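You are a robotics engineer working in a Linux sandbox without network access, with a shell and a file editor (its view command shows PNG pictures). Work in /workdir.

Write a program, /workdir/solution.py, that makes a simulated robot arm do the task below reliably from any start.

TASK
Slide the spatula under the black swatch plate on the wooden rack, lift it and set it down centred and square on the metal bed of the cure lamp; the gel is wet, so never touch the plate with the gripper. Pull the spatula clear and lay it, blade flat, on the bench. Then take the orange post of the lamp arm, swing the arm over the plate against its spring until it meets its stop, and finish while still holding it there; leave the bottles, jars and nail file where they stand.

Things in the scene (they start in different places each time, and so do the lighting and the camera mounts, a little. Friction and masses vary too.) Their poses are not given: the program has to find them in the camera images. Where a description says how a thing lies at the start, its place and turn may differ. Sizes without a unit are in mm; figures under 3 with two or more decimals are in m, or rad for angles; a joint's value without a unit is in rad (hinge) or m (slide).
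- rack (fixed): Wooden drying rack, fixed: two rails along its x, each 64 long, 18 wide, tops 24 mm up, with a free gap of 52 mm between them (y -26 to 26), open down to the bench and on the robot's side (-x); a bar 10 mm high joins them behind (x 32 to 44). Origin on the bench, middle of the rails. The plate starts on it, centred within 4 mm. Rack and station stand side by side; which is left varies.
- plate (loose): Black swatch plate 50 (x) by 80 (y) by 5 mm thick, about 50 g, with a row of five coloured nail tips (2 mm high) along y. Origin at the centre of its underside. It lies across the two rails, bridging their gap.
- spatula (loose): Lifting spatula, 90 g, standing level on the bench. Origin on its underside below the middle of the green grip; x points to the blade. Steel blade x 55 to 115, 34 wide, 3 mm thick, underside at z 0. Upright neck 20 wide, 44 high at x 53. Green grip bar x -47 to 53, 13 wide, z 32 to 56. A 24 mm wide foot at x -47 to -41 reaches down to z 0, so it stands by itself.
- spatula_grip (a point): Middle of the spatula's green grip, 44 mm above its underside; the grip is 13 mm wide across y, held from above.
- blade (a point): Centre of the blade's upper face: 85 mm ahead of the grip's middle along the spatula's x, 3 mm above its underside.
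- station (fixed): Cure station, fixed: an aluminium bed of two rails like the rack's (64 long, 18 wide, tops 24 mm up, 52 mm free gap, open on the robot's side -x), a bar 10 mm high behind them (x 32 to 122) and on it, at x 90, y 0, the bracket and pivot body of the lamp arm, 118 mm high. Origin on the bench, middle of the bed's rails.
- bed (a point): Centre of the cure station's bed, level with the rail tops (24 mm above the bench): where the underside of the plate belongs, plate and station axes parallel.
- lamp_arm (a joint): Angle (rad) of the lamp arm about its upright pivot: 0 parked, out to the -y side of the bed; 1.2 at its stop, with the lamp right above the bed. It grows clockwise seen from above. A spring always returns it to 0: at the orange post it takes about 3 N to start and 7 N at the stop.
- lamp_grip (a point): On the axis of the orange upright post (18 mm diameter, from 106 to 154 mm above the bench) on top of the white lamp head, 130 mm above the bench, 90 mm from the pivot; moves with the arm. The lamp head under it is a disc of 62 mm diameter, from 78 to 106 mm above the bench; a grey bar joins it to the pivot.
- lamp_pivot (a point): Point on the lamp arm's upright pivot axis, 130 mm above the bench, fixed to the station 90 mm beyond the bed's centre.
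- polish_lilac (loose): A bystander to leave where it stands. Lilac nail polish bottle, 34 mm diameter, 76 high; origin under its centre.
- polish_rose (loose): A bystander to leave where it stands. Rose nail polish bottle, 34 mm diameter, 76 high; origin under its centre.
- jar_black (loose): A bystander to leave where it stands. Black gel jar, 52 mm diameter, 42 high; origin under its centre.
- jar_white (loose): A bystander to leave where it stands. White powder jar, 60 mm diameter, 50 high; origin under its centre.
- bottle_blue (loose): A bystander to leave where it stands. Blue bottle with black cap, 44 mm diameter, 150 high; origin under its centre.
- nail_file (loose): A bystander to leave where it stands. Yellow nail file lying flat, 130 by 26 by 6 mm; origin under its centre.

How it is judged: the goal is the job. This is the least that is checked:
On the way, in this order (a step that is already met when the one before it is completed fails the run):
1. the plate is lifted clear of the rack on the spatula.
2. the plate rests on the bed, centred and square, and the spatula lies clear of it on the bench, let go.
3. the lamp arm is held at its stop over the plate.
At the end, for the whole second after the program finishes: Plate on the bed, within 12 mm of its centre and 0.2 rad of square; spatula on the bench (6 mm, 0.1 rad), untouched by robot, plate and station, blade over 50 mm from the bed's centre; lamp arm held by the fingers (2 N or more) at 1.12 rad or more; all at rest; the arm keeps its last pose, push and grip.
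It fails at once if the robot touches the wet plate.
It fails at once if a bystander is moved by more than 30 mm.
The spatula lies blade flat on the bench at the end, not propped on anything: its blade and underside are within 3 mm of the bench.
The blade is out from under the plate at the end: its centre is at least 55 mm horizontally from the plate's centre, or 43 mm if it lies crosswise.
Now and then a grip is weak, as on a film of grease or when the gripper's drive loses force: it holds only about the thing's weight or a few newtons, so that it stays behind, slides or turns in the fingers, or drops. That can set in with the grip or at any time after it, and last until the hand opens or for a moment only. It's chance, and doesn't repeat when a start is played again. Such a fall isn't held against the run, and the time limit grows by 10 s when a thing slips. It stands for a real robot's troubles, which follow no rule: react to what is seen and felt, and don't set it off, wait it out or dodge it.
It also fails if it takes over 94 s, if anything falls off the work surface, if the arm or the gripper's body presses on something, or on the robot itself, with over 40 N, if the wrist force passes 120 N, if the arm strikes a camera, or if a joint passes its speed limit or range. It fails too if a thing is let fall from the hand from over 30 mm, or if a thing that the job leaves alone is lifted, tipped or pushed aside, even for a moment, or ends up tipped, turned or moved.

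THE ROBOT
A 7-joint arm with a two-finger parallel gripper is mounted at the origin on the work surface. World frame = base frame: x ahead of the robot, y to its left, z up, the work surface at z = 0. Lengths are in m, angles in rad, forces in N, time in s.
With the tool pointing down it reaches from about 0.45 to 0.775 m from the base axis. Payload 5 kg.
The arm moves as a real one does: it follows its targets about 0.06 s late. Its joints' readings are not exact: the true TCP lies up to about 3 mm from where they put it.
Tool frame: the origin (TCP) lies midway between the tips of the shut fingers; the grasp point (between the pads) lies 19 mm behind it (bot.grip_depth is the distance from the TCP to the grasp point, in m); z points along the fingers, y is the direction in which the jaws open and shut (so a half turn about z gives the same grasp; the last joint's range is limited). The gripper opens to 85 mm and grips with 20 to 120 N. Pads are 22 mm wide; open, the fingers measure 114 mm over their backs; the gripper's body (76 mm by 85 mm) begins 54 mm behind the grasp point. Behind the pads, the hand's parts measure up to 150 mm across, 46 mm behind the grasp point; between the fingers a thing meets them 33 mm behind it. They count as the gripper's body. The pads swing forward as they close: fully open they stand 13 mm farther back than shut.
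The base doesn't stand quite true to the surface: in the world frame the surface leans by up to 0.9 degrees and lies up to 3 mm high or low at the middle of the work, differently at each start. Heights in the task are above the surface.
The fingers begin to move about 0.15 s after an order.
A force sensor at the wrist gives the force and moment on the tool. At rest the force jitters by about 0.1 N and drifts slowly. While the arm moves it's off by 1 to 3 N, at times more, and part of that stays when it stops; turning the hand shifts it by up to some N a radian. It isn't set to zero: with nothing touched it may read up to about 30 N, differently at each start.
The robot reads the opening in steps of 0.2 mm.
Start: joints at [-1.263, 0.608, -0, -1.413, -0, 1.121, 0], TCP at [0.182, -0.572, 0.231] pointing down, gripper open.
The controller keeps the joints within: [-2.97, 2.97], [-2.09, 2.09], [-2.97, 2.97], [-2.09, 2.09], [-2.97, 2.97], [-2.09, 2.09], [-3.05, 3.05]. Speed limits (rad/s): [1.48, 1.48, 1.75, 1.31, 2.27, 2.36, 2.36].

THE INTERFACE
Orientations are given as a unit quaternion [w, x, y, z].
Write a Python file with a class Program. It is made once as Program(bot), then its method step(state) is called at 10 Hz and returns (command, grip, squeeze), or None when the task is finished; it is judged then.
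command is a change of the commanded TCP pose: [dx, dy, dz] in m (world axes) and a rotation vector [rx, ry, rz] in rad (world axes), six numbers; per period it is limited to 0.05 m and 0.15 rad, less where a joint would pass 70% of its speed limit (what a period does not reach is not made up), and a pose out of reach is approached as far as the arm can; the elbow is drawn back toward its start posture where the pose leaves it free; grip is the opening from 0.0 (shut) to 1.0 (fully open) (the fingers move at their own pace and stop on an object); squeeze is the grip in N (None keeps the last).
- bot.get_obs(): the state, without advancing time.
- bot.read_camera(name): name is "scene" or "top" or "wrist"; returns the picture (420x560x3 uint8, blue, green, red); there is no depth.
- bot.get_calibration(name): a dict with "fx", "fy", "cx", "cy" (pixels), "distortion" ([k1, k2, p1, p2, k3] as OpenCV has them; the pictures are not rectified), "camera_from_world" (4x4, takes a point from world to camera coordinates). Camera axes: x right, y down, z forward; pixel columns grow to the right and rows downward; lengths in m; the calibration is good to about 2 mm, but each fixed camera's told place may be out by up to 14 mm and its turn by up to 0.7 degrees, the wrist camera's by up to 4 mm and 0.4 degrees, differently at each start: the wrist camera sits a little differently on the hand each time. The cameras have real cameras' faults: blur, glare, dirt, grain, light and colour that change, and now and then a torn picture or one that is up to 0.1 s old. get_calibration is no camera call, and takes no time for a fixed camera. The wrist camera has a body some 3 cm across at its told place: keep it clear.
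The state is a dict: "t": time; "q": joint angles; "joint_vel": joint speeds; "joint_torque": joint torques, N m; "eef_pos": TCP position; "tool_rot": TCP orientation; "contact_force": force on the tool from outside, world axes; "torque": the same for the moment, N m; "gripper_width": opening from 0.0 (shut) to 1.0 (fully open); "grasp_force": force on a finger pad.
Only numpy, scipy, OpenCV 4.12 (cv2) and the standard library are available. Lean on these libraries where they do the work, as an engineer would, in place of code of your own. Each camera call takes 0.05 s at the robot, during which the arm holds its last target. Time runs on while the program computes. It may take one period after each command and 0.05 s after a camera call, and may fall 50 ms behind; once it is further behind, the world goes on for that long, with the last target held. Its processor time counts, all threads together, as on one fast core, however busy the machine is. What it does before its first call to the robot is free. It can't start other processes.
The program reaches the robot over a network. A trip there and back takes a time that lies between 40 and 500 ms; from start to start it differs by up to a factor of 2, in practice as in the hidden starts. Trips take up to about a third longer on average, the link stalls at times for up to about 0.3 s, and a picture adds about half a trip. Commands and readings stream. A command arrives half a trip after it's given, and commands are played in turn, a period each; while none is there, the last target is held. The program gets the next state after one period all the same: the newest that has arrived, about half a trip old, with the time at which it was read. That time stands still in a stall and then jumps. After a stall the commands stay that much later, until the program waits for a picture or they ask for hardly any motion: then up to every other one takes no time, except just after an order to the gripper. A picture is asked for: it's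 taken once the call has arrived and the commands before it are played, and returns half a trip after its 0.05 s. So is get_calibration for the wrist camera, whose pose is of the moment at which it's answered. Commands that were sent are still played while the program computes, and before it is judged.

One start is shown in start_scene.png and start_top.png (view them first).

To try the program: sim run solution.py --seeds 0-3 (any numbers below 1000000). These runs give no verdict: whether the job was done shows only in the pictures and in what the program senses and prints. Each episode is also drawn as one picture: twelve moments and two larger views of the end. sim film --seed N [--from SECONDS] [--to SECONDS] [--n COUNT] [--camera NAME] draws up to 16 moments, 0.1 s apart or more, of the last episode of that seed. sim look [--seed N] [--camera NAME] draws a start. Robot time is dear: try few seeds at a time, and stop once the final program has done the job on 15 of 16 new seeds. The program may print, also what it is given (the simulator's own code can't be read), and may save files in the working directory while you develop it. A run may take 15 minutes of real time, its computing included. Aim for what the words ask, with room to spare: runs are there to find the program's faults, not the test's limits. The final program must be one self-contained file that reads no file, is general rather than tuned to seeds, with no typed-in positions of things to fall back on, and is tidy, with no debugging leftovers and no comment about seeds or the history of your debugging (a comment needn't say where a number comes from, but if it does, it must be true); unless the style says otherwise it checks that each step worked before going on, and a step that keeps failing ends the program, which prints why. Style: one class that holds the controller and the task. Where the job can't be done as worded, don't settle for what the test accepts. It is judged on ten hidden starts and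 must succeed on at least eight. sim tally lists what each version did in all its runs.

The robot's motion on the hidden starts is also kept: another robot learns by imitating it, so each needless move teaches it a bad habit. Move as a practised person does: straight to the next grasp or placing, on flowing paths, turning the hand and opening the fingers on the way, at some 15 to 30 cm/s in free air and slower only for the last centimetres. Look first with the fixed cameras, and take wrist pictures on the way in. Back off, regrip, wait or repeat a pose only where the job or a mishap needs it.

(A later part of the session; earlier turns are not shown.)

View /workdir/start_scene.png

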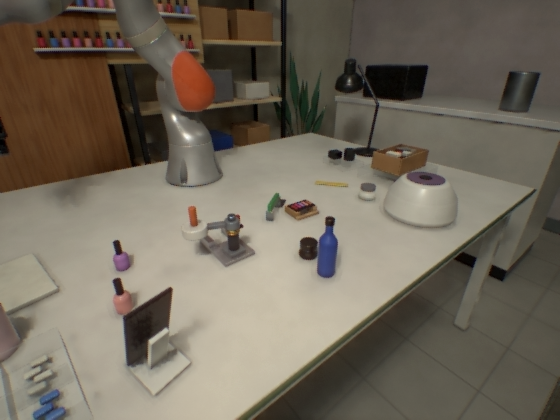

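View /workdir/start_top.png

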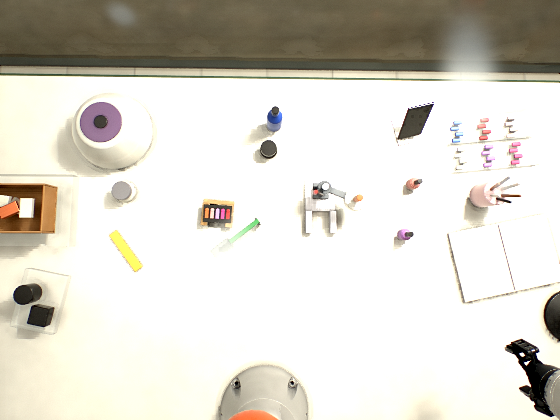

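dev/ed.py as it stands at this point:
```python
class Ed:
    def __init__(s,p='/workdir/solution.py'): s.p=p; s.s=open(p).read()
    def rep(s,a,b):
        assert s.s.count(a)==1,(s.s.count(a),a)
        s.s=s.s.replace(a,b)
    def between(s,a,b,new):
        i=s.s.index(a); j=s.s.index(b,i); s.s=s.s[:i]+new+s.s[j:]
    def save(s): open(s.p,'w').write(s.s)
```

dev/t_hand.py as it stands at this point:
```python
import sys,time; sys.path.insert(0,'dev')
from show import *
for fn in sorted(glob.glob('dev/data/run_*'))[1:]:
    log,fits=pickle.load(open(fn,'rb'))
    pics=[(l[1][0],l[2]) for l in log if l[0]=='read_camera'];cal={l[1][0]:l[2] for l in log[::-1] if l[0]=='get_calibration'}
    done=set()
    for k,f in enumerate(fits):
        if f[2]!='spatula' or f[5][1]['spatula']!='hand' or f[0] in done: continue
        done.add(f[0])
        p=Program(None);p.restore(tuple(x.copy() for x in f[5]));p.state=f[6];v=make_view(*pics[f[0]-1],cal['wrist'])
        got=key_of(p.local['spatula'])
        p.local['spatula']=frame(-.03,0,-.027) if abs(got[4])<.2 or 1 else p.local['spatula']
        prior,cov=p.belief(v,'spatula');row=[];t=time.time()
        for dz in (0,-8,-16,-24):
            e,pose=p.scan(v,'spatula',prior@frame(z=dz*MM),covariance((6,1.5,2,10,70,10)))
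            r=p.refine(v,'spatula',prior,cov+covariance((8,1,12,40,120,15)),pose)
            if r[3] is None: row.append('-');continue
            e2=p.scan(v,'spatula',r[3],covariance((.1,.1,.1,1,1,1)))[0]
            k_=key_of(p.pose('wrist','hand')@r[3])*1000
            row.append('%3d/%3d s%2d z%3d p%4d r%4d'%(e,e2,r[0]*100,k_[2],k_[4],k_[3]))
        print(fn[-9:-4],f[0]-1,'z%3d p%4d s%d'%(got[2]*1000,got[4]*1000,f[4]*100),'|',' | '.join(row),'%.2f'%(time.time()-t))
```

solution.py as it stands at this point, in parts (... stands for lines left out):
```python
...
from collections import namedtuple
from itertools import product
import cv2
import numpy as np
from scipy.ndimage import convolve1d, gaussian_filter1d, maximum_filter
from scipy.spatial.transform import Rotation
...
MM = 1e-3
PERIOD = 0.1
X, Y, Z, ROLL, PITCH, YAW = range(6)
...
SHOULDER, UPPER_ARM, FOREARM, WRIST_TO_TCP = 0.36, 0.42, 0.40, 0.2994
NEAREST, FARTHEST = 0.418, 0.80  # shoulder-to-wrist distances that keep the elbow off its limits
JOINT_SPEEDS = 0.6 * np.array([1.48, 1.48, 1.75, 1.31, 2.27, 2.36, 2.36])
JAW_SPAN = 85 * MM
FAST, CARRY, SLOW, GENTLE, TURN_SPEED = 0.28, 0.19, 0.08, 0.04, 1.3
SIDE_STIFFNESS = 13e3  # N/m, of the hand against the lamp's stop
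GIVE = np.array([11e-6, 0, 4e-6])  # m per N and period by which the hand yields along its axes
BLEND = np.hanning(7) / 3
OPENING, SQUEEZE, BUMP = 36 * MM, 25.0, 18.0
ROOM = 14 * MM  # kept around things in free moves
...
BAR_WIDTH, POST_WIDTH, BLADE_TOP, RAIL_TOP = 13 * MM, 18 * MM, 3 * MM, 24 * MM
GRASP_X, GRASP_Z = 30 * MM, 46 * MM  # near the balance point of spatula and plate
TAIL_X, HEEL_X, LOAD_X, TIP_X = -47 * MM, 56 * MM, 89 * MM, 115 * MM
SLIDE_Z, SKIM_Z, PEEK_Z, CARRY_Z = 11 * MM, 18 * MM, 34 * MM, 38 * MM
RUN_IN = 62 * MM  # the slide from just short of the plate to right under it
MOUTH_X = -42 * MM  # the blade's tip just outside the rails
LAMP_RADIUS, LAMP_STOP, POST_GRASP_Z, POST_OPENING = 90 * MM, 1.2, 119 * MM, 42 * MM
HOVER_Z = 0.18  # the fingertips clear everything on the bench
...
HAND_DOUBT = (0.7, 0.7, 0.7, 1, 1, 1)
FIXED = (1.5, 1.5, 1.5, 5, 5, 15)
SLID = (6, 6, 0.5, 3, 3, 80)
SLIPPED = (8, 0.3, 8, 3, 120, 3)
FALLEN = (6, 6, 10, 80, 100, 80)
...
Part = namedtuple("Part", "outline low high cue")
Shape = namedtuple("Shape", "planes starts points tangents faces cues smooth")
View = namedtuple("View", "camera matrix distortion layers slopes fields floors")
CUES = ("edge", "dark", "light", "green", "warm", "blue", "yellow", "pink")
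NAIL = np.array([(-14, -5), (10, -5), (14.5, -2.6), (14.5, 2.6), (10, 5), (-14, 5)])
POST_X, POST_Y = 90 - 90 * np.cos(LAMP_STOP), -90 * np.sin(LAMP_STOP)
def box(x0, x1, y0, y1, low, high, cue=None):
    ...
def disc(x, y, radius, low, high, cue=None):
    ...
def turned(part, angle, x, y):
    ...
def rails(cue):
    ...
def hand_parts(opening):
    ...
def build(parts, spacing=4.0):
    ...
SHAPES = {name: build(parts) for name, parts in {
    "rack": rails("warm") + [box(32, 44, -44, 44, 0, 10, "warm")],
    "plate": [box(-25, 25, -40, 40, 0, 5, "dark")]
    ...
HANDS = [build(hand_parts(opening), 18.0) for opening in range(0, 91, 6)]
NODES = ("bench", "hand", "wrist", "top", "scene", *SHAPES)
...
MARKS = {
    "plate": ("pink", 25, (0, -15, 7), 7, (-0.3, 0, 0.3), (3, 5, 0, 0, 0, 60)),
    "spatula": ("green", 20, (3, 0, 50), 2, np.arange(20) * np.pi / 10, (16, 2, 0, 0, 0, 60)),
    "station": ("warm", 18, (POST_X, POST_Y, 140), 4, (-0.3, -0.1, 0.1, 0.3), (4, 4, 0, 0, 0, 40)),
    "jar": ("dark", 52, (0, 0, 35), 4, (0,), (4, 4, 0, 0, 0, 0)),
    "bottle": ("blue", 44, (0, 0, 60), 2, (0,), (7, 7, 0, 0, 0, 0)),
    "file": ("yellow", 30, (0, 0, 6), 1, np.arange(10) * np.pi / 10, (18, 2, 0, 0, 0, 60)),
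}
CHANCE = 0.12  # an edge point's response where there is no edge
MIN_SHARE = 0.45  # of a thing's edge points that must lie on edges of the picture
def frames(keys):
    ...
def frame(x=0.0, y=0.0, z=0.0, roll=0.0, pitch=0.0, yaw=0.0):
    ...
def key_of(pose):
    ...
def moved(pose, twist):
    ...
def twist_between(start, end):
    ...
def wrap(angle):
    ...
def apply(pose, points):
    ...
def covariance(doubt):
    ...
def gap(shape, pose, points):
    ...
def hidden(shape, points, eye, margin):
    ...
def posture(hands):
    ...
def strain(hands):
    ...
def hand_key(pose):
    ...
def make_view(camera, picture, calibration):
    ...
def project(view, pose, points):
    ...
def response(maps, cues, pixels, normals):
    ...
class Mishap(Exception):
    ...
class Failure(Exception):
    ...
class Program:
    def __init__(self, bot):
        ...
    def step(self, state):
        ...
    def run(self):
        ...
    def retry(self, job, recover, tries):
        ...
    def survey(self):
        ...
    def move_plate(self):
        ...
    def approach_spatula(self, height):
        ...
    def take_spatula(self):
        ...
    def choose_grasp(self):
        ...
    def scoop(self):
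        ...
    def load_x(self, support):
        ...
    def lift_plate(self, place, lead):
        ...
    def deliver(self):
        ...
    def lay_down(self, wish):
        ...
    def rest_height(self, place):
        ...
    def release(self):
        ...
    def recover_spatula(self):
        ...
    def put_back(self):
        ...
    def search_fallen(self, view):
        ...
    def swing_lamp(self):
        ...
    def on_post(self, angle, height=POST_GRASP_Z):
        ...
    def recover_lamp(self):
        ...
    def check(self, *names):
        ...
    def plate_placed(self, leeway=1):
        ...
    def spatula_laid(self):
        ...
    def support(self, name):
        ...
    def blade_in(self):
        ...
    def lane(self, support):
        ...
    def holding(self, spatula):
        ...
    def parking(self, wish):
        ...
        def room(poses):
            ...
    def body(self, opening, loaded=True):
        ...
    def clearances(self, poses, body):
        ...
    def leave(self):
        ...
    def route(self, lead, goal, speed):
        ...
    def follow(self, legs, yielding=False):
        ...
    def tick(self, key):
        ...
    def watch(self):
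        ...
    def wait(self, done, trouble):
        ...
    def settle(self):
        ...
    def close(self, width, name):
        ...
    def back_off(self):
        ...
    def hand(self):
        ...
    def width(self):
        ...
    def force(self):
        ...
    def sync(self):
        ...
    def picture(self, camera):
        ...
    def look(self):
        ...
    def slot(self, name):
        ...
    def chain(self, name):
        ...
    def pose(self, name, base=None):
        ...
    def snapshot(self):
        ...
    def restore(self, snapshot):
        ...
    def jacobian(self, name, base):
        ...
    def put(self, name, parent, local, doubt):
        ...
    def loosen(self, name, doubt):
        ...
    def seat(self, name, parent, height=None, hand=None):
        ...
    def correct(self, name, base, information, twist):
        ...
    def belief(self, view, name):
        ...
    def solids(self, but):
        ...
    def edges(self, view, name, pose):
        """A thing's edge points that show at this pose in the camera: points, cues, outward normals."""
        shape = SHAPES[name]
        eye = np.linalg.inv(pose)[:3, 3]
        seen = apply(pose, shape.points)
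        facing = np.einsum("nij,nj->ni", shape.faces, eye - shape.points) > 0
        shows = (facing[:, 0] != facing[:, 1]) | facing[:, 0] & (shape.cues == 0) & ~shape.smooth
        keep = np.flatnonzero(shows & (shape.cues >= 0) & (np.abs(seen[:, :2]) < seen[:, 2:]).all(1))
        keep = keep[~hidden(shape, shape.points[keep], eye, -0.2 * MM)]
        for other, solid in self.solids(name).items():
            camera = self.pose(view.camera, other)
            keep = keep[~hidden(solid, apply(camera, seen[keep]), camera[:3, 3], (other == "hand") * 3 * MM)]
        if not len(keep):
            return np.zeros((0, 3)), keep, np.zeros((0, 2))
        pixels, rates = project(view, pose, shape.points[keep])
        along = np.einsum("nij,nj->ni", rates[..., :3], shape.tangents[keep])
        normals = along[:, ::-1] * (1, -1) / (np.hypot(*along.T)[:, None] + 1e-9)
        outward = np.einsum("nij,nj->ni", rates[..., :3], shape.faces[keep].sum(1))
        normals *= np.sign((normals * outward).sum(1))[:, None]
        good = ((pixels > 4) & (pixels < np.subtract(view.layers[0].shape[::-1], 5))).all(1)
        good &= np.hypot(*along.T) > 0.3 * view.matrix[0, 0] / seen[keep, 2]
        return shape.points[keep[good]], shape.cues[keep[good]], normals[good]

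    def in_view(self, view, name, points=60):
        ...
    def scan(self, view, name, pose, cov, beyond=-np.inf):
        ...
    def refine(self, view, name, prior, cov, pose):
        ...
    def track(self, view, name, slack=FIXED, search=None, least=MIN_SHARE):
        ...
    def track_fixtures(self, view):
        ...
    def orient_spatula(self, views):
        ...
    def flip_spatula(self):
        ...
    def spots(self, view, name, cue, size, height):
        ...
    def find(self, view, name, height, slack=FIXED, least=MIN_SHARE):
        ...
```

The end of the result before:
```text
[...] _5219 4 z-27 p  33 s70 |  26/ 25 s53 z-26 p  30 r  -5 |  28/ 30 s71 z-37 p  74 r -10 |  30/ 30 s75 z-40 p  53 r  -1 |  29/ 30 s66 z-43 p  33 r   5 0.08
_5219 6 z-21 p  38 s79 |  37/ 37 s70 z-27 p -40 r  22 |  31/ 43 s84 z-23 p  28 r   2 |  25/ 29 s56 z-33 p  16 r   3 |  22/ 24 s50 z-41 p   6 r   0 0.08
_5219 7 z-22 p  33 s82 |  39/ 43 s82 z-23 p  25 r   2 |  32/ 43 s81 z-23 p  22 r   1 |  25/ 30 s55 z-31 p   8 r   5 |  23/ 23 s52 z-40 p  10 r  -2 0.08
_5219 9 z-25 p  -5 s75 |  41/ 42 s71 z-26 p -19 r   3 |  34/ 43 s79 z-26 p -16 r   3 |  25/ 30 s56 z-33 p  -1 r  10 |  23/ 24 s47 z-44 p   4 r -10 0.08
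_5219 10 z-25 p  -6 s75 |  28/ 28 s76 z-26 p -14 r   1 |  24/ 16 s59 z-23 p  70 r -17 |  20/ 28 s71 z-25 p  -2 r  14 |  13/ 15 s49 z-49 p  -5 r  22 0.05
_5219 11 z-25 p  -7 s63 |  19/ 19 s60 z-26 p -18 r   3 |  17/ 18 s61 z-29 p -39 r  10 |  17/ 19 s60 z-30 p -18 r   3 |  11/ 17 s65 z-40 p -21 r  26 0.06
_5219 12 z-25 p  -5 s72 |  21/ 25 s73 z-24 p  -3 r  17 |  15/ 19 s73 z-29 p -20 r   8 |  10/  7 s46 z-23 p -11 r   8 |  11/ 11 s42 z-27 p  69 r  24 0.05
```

```bash
cd /workdir; cp solution.py dev/sol_bak.py; python3 - <<'E'
import sys; sys.path.insert(0,'dev')
from ed import Ed
e=Ed()
e.rep('''            keep = keep[~hidden(solid, apply(camera, seen[keep]), camera[:3, 3], (other == "hand") * 3 * MM)]
''','''            margin = 0 if other != "hand" else -MM if self.parent.get(name) == "hand" else 3 * MM
            keep = keep[~hidden(solid, apply(camera, seen[keep]), camera[:3, 3], margin)]
''')
e.save()
E
OMP_NUM_THREADS=1 python3 dev/t_hand.py | grep -v '^19429 [0-9][0-9]'; python3 dev/show.py _5219 pics 3 9 10 12
```

View /workdir/dev/m.png

```text
16091 3 z-26 p  -6 s75 |  49/ 50 s76 z-27 p -17 r -13 |  48/ 49 s76 z-29 p -32 r  -9 |  42/ 39 s57 z-35 p   0 r  -4 |  38/ 33 s52 z-39 p -54 r   0 0.15
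16091 4 z-26 p  -5 s64 |  40/ 44 s68 z-29 p  -7 r  -5 |  38/ 44 s67 z-29 p   2 r  -5 |  31/ 43 s65 z-31 p -46 r  -2 |  25/ 40 s60 z-37 p -49 r  20 0.10
16091 5 z-26 p  -1 s68 |  41/ 46 s70 z-28 p   1 r  -7 |  39/ 45 s68 z-28 p   2 r  -9 |  32/ 42 s60 z-32 p -56 r  -2 |  26/ 36 s53 z-35 p -32 r  15 0.09
16091 6 z-26 p   0 s67 |  32/ 41 s69 z-29 p  -9 r  -7 |  32/ 39 s58 z-33 p -44 r   0 |  30/ 37 s67 z-30 p -20 r -12 |  25/ 37 s66 z-30 p -19 r -13 0.08
16092 3 z-27 p  -1 s82 |  50/ 61 s80 z-30 p -53 r  -1 |  56/ 61 s78 z-31 p -52 r  -1 |  49/ 59 s82 z-30 p -37 r  -2 |  40/ 53 s75 z-33 p -79 r   0 0.09
16092 4 z-27 p  -5 s78 |  42/ 46 s77 z-28 p -15 r -10 |  40/ 44 s71 z-32 p -21 r  -3 |  36/ 44 s73 z-32 p -14 r  -3 |  26/ 46 s66 z-28 p -10 r  -8 0.08
16092 5 z-27 p  -7 s78 |  43/ 44 s73 z-29 p -20 r -13 |  39/ 44 s73 z-29 p -21 r -13 |  34/ 43 s69 z-30 p -32 r  -8 |  26/ 25 s32 z-29 p -21 r  -8 0.09
16092 6 z-27 p  -9 s73 |  34/ 43 s76 z-29 p -23 r  -9 |  34/ 43 s76 z-29 p -24 r  -9 |  30/ 38 s72 z-45 p-138 r  35 |  24/ 25 s28 z-28 p -11 r  -8 0.08
16093 3 z-27 p   2 s78 |  54/ 56 s78 z-28 p   3 r   0 |  47/ 53 s77 z-31 p -46 r   3 |  43/ 58 s81 z-27 p  13 r   1 |  39/ 45 s62 z-37 p -50 r  -2 0.13
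16093 4 z-26 p   2 s64 |  33/ 35 s67 z-25 p   6 r -21 |  36/ 40 s64 z-34 p-143 r   0 |  33/ 40 s71 z-33 p -51 r   1 |  27/ 35 s42 z-35 p-116 r   2 0.09
16093 5 z-27 p   2 s73 |  36/ 39 s70 z-28 p   1 r  -5 |  34/ 39 s73 z-28 p   1 r  -6 |  29/ 34 s73 z-29 p   0 r  -3 |  23/ 28 s56 z-38 p-153 r  10 0.09
16093 6 z-27 p   4 s73 |  31/ 33 s69 z-28 p   0 r  -8 |  31/ 36 s69 z-34 p -39 r   3 |  29/ 28 s74 z-32 p   2 r  -4 |  22/ 26 s55 z-33 p -30 r   6 0.09
19425 3 z-36 p 247 s94 |  33/ 33 s60 z-30 p 141 r  -3 |  32/ 32 s60 z-31 p 126 r  -1 |  31/ 31 s54 z-27 p 184 r  -7 |  30/ 27 s43 z-32 p 152 r  -2 0.12
19425 6 z-26 p  -8 s87 |  57/ 61 s87 z-27 p -27 r  -2 |  45/ 61 s88 z-27 p -24 r  -2 |  34/ 53 s76 z-30 p -73 r   0 |  29/ 27 s40 z-36 p  -2 r   4 0.12
19425 7 z-26 p  -6 s77 |  32/ 27 s74 z-28 p -13 r  -3 |  29/ 27 s76 z-28 p -14 r  -3 |  30/ 31 s60 z-36 p-141 r  11 |  25/ 25 s47 z-40 p-203 r  19 0.09
19425 8 z-26 p  -5 s75 |  31/ 32 s74 z-27 p -11 r  -8 |  28/ 32 s65 z-38 p -92 r  12 |  26/ 32 s76 z-41 p-113 r  13 |  21/ 30 s55 z-32 p -49 r   2 0.09
19425 9 z-26 p  -3 s86 |  36/ 37 s82 z-25 p   0 r  -9 |  28/ 33 s70 z-29 p -76 r   0 |  25/ 36 s75 z-26 p  -6 r  -6 |  21/ 25 s70 z-30 p  -9 r   5 0.08
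19426 4 z-26 p  -5 s83 |  61/ 64 s84 z-26 p -10 r  -2 |  55/ 64 s85 z-27 p -18 r  -3 |  42/ 58 s77 z-31 p -71 r   0 |  37/ 28 s53 z-44 p -49 r   5 0.12
19426 5 z-26 p  -6 s85 |  63/ 65 s82 z-26 p -10 r   0 |  55/ 65 s83 z-27 p -12 r  -2 |  43/ 43 s70 z-38 p -34 r   0 |  37/ 38 s63 z-42 p -83 r   1 0.12
19426 8 z-26 p  -4 s82 |  62/ 65 s81 z-27 p -11 r  -7 |  56/ 65 s83 z-27 p -12 r  -7 |  47/ 69 s83 z-29 p -49 r  -2 |  41/ 39 s43 z-41 p -78 r   1 0.13
19426 9 z-26 p  -4 s83 |  44/ 42 s83 z-30 p  -7 r  -4 |  39/ 42 s85 z-29 p  -6 r  -4 |  33/ 41 s87 z-30 p  -5 r  -3 |  25/ 34 s62 z-35 p -32 r   0 0.09
19426 10 z-26 p  -3 s76 |  43/ 42 s78 z-29 p  11 r -10 |  39/ 39 s75 z-31 p -27 r -11 |  34/ 39 s65 z-33 p -79 r  -5 |  25/ 33 s48 z-34 p -92 r  -2 0.09
19426 11 z-27 p  -3 s80 |  36/ 37 s76 z-28 p  18 r -10 |  35/ 36 s77 z-30 p -18 r -10 |  27/ 36 s60 z-32 p -33 r   0 |  22/ 35 s59 z-32 p -34 r   1 0.09
19429 4 z-26 p   0 s74 |  50/ 50 s66 z-26 p   3 r -14 |  50/ 53 s70 z-29 p -13 r -10 |  44/ 51 s66 z-32 p -43 r  -2 |  35/ 51 s70 z-35 p -60 r   2 0.13
19429 5 z-26 p   1 s73 |  51/ 50 s68 z-26 p   4 r -12 |  51/ 53 s68 z-29 p -11 r  -9 |  45/ 51 s63 z-32 p -42 r  -2 |  35/ 52 s70 z-35 p -58 r   2 0.12
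19429 6 z-26 p   0 s74 |  51/ 50 s66 z-27 p   3 r -14 |  51/ 53 s68 z-29 p -11 r -11 |  45/ 51 s64 z-33 p -46 r  -3 |  36/ 47 s62 z-36 p -67 r   5 0.11
19429 7 z-26 p   1 s73 |  51/ 50 s65 z-27 p   2 r -13 |  50/ 53 s70 z-29 p -11 r -10 |  45/ 53 s66 z-33 p -49 r  -1 |  36/ 50 s67 z-36 p -64 r   3 0.09
19430 4 z-25 p   1 s88 |  51/ 57 s84 z-24 p   7 r  -6 |  40/ 49 s66 z-28 p -47 r  -4 |  33/ 41 s56 z-29 p -80 r  -3 |  26/ 26 s57 z-45 p   9 r -12 0.12
19430 5 z-25 p   2 s82 |  38/ 39 s81 z-25 p   1 r  -4 |  31/ 39 s80 z-25 p   2 r  -4 |  23/ 36 s74 z-27 p -26 r  -9 |  19/ 25 s40 z-31 p -55 r  31 0.08
19430 6 z-25 p   1 s73 |  35/ 39 s80 z-24 p   0 r -19 |  33/ 35 s73 z-31 p -49 r  -6 |  27/ 39 s71 z-28 p  10 r  -8 |  18/ 35 s58 z-36 p -70 r   1 0.09
19430 7 z-25 p   1 s72 |  30/ 31 s70 z-27 p  -1 r -15 |  25/ 28 s69 z-27 p -43 r -20 |  19/ 27 s64 z-36 p -85 r   5 |  15/ 28 s63 z-32 p  -9 r -12 0.07
25408 4 z-26 p   0 s77 |  52/ 54 s70 z-26 p   0 r  -8 |  53/ 53 s70 z-30 p -26 r  -5 |  45/ 54 s69 z-31 p -33 r  -5 |  38/ 51 s61 z-36 p -66 r   2 0.12
25408 5 z-26 p   1 s76 |  38/ 38 s71 z-28 p   0 r  -3 |  35/ 38 s68 z-28 p  -1 r  -3 |  25/ 32 s65 z-30 p -30 r   1 |  19/ 36 s68 z-28 p  11 r  -2 0.08
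27403 3 z-27 p  -1 s79 |  60/ 61 s76 z-28 p  -7 r  -1 |  54/ 61 s77 z-28 p  -8 r  -1 |  39/ 61 s78 z-28 p -10 r  -1 |  29/ 21 s55 z-41 p  57 r -16 0.12
28520 4 z-31 p   3 s84 |  50/ 51 s72 z-27 p -55 r  -4 |  64/ 64 s81 z-34 p -12 r  -2 |  54/ 64 s82 z-34 p -11 r  -2 |  46/ 63 s82 z-33 p   2 r  -2 0.11
28520 6 z-24 p  -1 s76 |  52/ 52 s75 z-24 p   5 r -11 |  49/ 52 s66 z-28 p -29 r  -5 |  40/ 51 s61 z-29 p -37 r  -4 |  34/ 44 s56 z-35 p -75 r  12 0.12
28520 7 z-25 p   5 s70 |  38/ 36 s71 z-26 p   5 r   0 |  30/ 32 s65 z-29 p -45 r   0 |  24/ 32 s61 z-29 p -20 r   2 |  19/ 30 s59 z-30 p -31 r   4 0.07
29578 3 z-28 p   6 s71 |  27/ 33 s69 z-28 p  15 r  -9 |  34/ 38 s73 z-35 p   4 r   0 |  34/ 37 s72 z-39 p  -4 r   2 |  30/ 27 s58 z-47 p -43 r  10 0.12
30486 3 z-27 p  -1 s78 |  60/ 60 s76 z-28 p  -7 r  -2 |  53/ 60 s76 z-28 p  -7 r  -1 |  37/ 60 s78 z-28 p  -8 r  -1 |  29/ 24 s58 z-39 p  48 r -10 0.12
30486 5 z-27 p  -3 s82 |  26/ 28 s82 z-30 p -24 r   2 |  25/ 27 s77 z-25 p  36 r -23 |  26/ 32 s83 z-31 p -32 r   6 |  21/ 22 s60 z-32 p -68 r   0 0.07
32230 3 z-27 p  -1 s77 |  60/ 61 s76 z-28 p  -7 r  -1 |  53/ 61 s76 z-28 p  -7 r  -1 |  38/ 61 s78 z-28 p  -9 r  -1 |  30/ 25 s57 z-40 p  43 r -10 0.13
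32230 5 z-27 p  -1 s80 |  27/ 32 s79 z-31 p -30 r   8 |  25/ 32 s80 z-31 p -31 r   7 |  24/ 27 s85 z-31 p -28 r   7 |  20/ 28 s75 z-31 p -27 r   1 0.08
32230 6 z-27 p  -3 s77 |  35/ 38 s80 z-27 p  -4 r  -9 |  35/ 38 s80 z-27 p  -6 r  -8 |  30/ 37 s86 z-31 p -10 r   0 |  26/ 33 s48 z-36 p -57 r  -4 0.09
32230 7 z-28 p  -4 s72 |  27/ 33 s68 z-28 p  -9 r  -4 |  29/ 33 s69 z-28 p  -9 r  -4 |  27/ 28 s69 z-40 p-144 r  16 |  24/ 29 s46 z-38 p -82 r   6 0.08
32230 8 z-27 p  -3 s81 |  25/ 29 s73 z-27 p   0 r  -4 |  28/ 30 s79 z-27 p   1 r  -4 |  26/ 27 s68 z-38 p -81 r  16 |  19/ 25 s72 z-31 p  -8 r  -3 0.08
6_840 4 z-28 p   0 s85 |  55/ 63 s86 z-28 p  -2 r   0 |  52/ 62 s87 z-28 p  -2 r   1 |  45/ 53 s69 z-33 p -88 r   1 |  38/ 57 s76 z-32 p -46 r  -3 0.12
6_840 5 z-27 p  -6 s80 |  37/ 43 s84 z-27 p -14 r  -5 |  35/ 43 s81 z-27 p -14 r  -4 |  28/ 39 s81 z-26 p  -2 r  -3 |  24/ 26 s49 z-34 p -80 r  -5 0.08
6_840 6 z-27 p  -7 s82 |  39/ 44 s81 z-27 p -15 r  -4 |  36/ 44 s85 z-27 p -15 r  -3 |  29/ 40 s75 z-27 p  -7 r  -1 |  23/ 40 s68 z-34 p -61 r   2 0.09
6_840 8 z-27 p  -5 s80 |  38/ 44 s81 z-27 p -12 r   0 |  30/ 44 s82 z-27 p  -5 r   1 |  25/ 44 s72 z-28 p -11 r  -1 |  20/ 28 s52 z-29 p -55 r  -3 0.09
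6_840 9 z-26 p  -1 s91 |  34/ 38 s88 z-27 p  -2 r  -2 |  28/ 33 s71 z-27 p -90 r  -9 |  22/ 29 s62 z-27 p -97 r  -8 |  17/ 21 s42 z-41 p -99 r  23 0.08
_2038 3 z-26 p  -1 s77 |  42/ 48 s70 z-28 p -12 r -12 |  47/ 47 s71 z-32 p -37 r  -4 |  42/ 46 s70 z-34 p -43 r  -1 |  33/ 44 s68 z-36 p -58 r  -2 0.12
_2038 4 z-26 p   0 s80 |  33/ 32 s71 z-29 p -42 r  -1 |  35/ 34 s73 z-30 p -17 r -11 |  28/ 30 s59 z-30 p -45 r  -4 |  20/ 31 s51 z-33 p-105 r  -4 0.08
_2038 5 z-26 p  -1 s74 |  34/ 34 s69 z-28 p  13 r -13 |  34/ 34 s76 z-31 p -18 r  -9 |  28/ 31 s63 z-32 p -37 r  -6 |  24/ 25 s46 z-43 p-153 r  11 0.09
_2038 6 z-26 p  -1 s71 |  27/ 29 s61 z-27 p  -6 r -19 |  26/ 27 s63 z-32 p -19 r  -8 |  21/ 28 s64 z-42 p-120 r  16 |  17/ 27 s61 z-29 p  -8 r -11 0.08
_2038 7 z-35 p  10 s74 |  30/ 35 s78 z-36 p  11 r  -8 |  34/ 35 s69 z-39 p   3 r  -4 |  34/ 37 s71 z-40 p -35 r  -2 |  31/ 33 s72 z-42 p   1 r  -2 0.10
_3182 3 z-26 p   1 s88 |  56/ 58 s85 z-25 p   9 r  -4 |  47/ 51 s69 z-27 p -38 r  -1 |  36/ 56 s83 z-28 p -35 r  -2 |  29/ 38 s64 z-38 p -43 r  -6 0.12
_3182 4 z-26 p   0 s86 |  35/ 40 s84 z-26 p  -6 r   0 |  34/ 40 s83 z-26 p  -8 r   1 |  27/ 32 s51 z-31 p-123 r  10 |  20/ 30 s36 z-31 p -35 r  24 0.08
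_3182 5 z-26 p   1 s79 |  38/ 43 s78 z-27 p  -1 r  -6 |  37/ 39 s78 z-28 p   2 r  -3 |  30/ 43 s80 z-33 p -40 r   4 |  21/ 30 s35 z-30 p -83 r  -2 0.08
_3182 6 z-26 p   2 s80 |  36/ 39 s79 z-26 p   3 r  -7 |  35/ 38 s77 z-28 p   0 r  -4 |  26/ 39 s76 z-26 p   2 r  -8 |  21/ 24 s43 z-36 p-140 r  13 0.07
_5219 3 z-27 p  30 s68 |  28/ 26 s56 z-26 p  28 r  -3 |  30/ 31 s67 z-36 p  75 r  -9 |  36/ 31 s64 z-41 p  50 r   0 |  35/ 30 s64 z-42 p  39 r   5 0.10
_5219 4 z-27 p  33 s70 |  28/ 27 s54 z-26 p  31 r  -4 |  34/ 32 s69 z-39 p  65 r  -3 |  35/ 32 s71 z-40 p  53 r   0 |  33/ 32 s69 z-44 p  35 r   7 0.10
_5219 6 z-21 p  38 s79 |  41/ 45 s70 z-25 p -10 r   8 |  32/ 45 s72 z-25 p  -9 r   8 |  25/ 28 s54 z-33 p  17 r   3 |  21/ 23 s47 z-40 p  14 r  -1 0.08
_5219 7 z-22 p  33 s82 |  42/ 48 s80 z-23 p  25 r   2 |  33/ 48 s79 z-23 p  25 r   2 |  26/ 47 s70 z-23 p  30 r   3 |  22/ 28 s54 z-34 p   7 r   5 0.10
_5219 9 z-25 p  -5 s75 |  44/ 45 s72 z-26 p -22 r   6 |  36/ 47 s77 z-26 p -16 r   5 |  26/ 47 s75 z-27 p -19 r   6 |  22/ 23 s46 z-43 p   9 r -10 0.10
_5219 10 z-25 p  -6 s75 |  32/ 32 s67 z-26 p -11 r   9 |  27/ 31 s69 z-27 p -34 r   9 |  21/ 32 s66 z-26 p -15 r  10 |  12/ 14 s50 z-49 p  -7 r  22 0.09
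_5219 11 z-25 p  -7 s63 |  24/ 23 s59 z-26 p -19 r   3 |  22/ 26 s65 z-30 p -36 r   5 |  18/ 19 s51 z-28 p -70 r  20 |  13/ 20 s43 z-32 p -96 r  15 0.07
_5219 12 z-25 p  -5 s72 |  26/ 27 s72 z-25 p -10 r   6 |  20/ 28 s76 z-28 p -48 r   8 |  14/ 16 s58 z-28 p  20 r   6 |  10/ 13 s41 z-30 p  62 r  21 0.05
```

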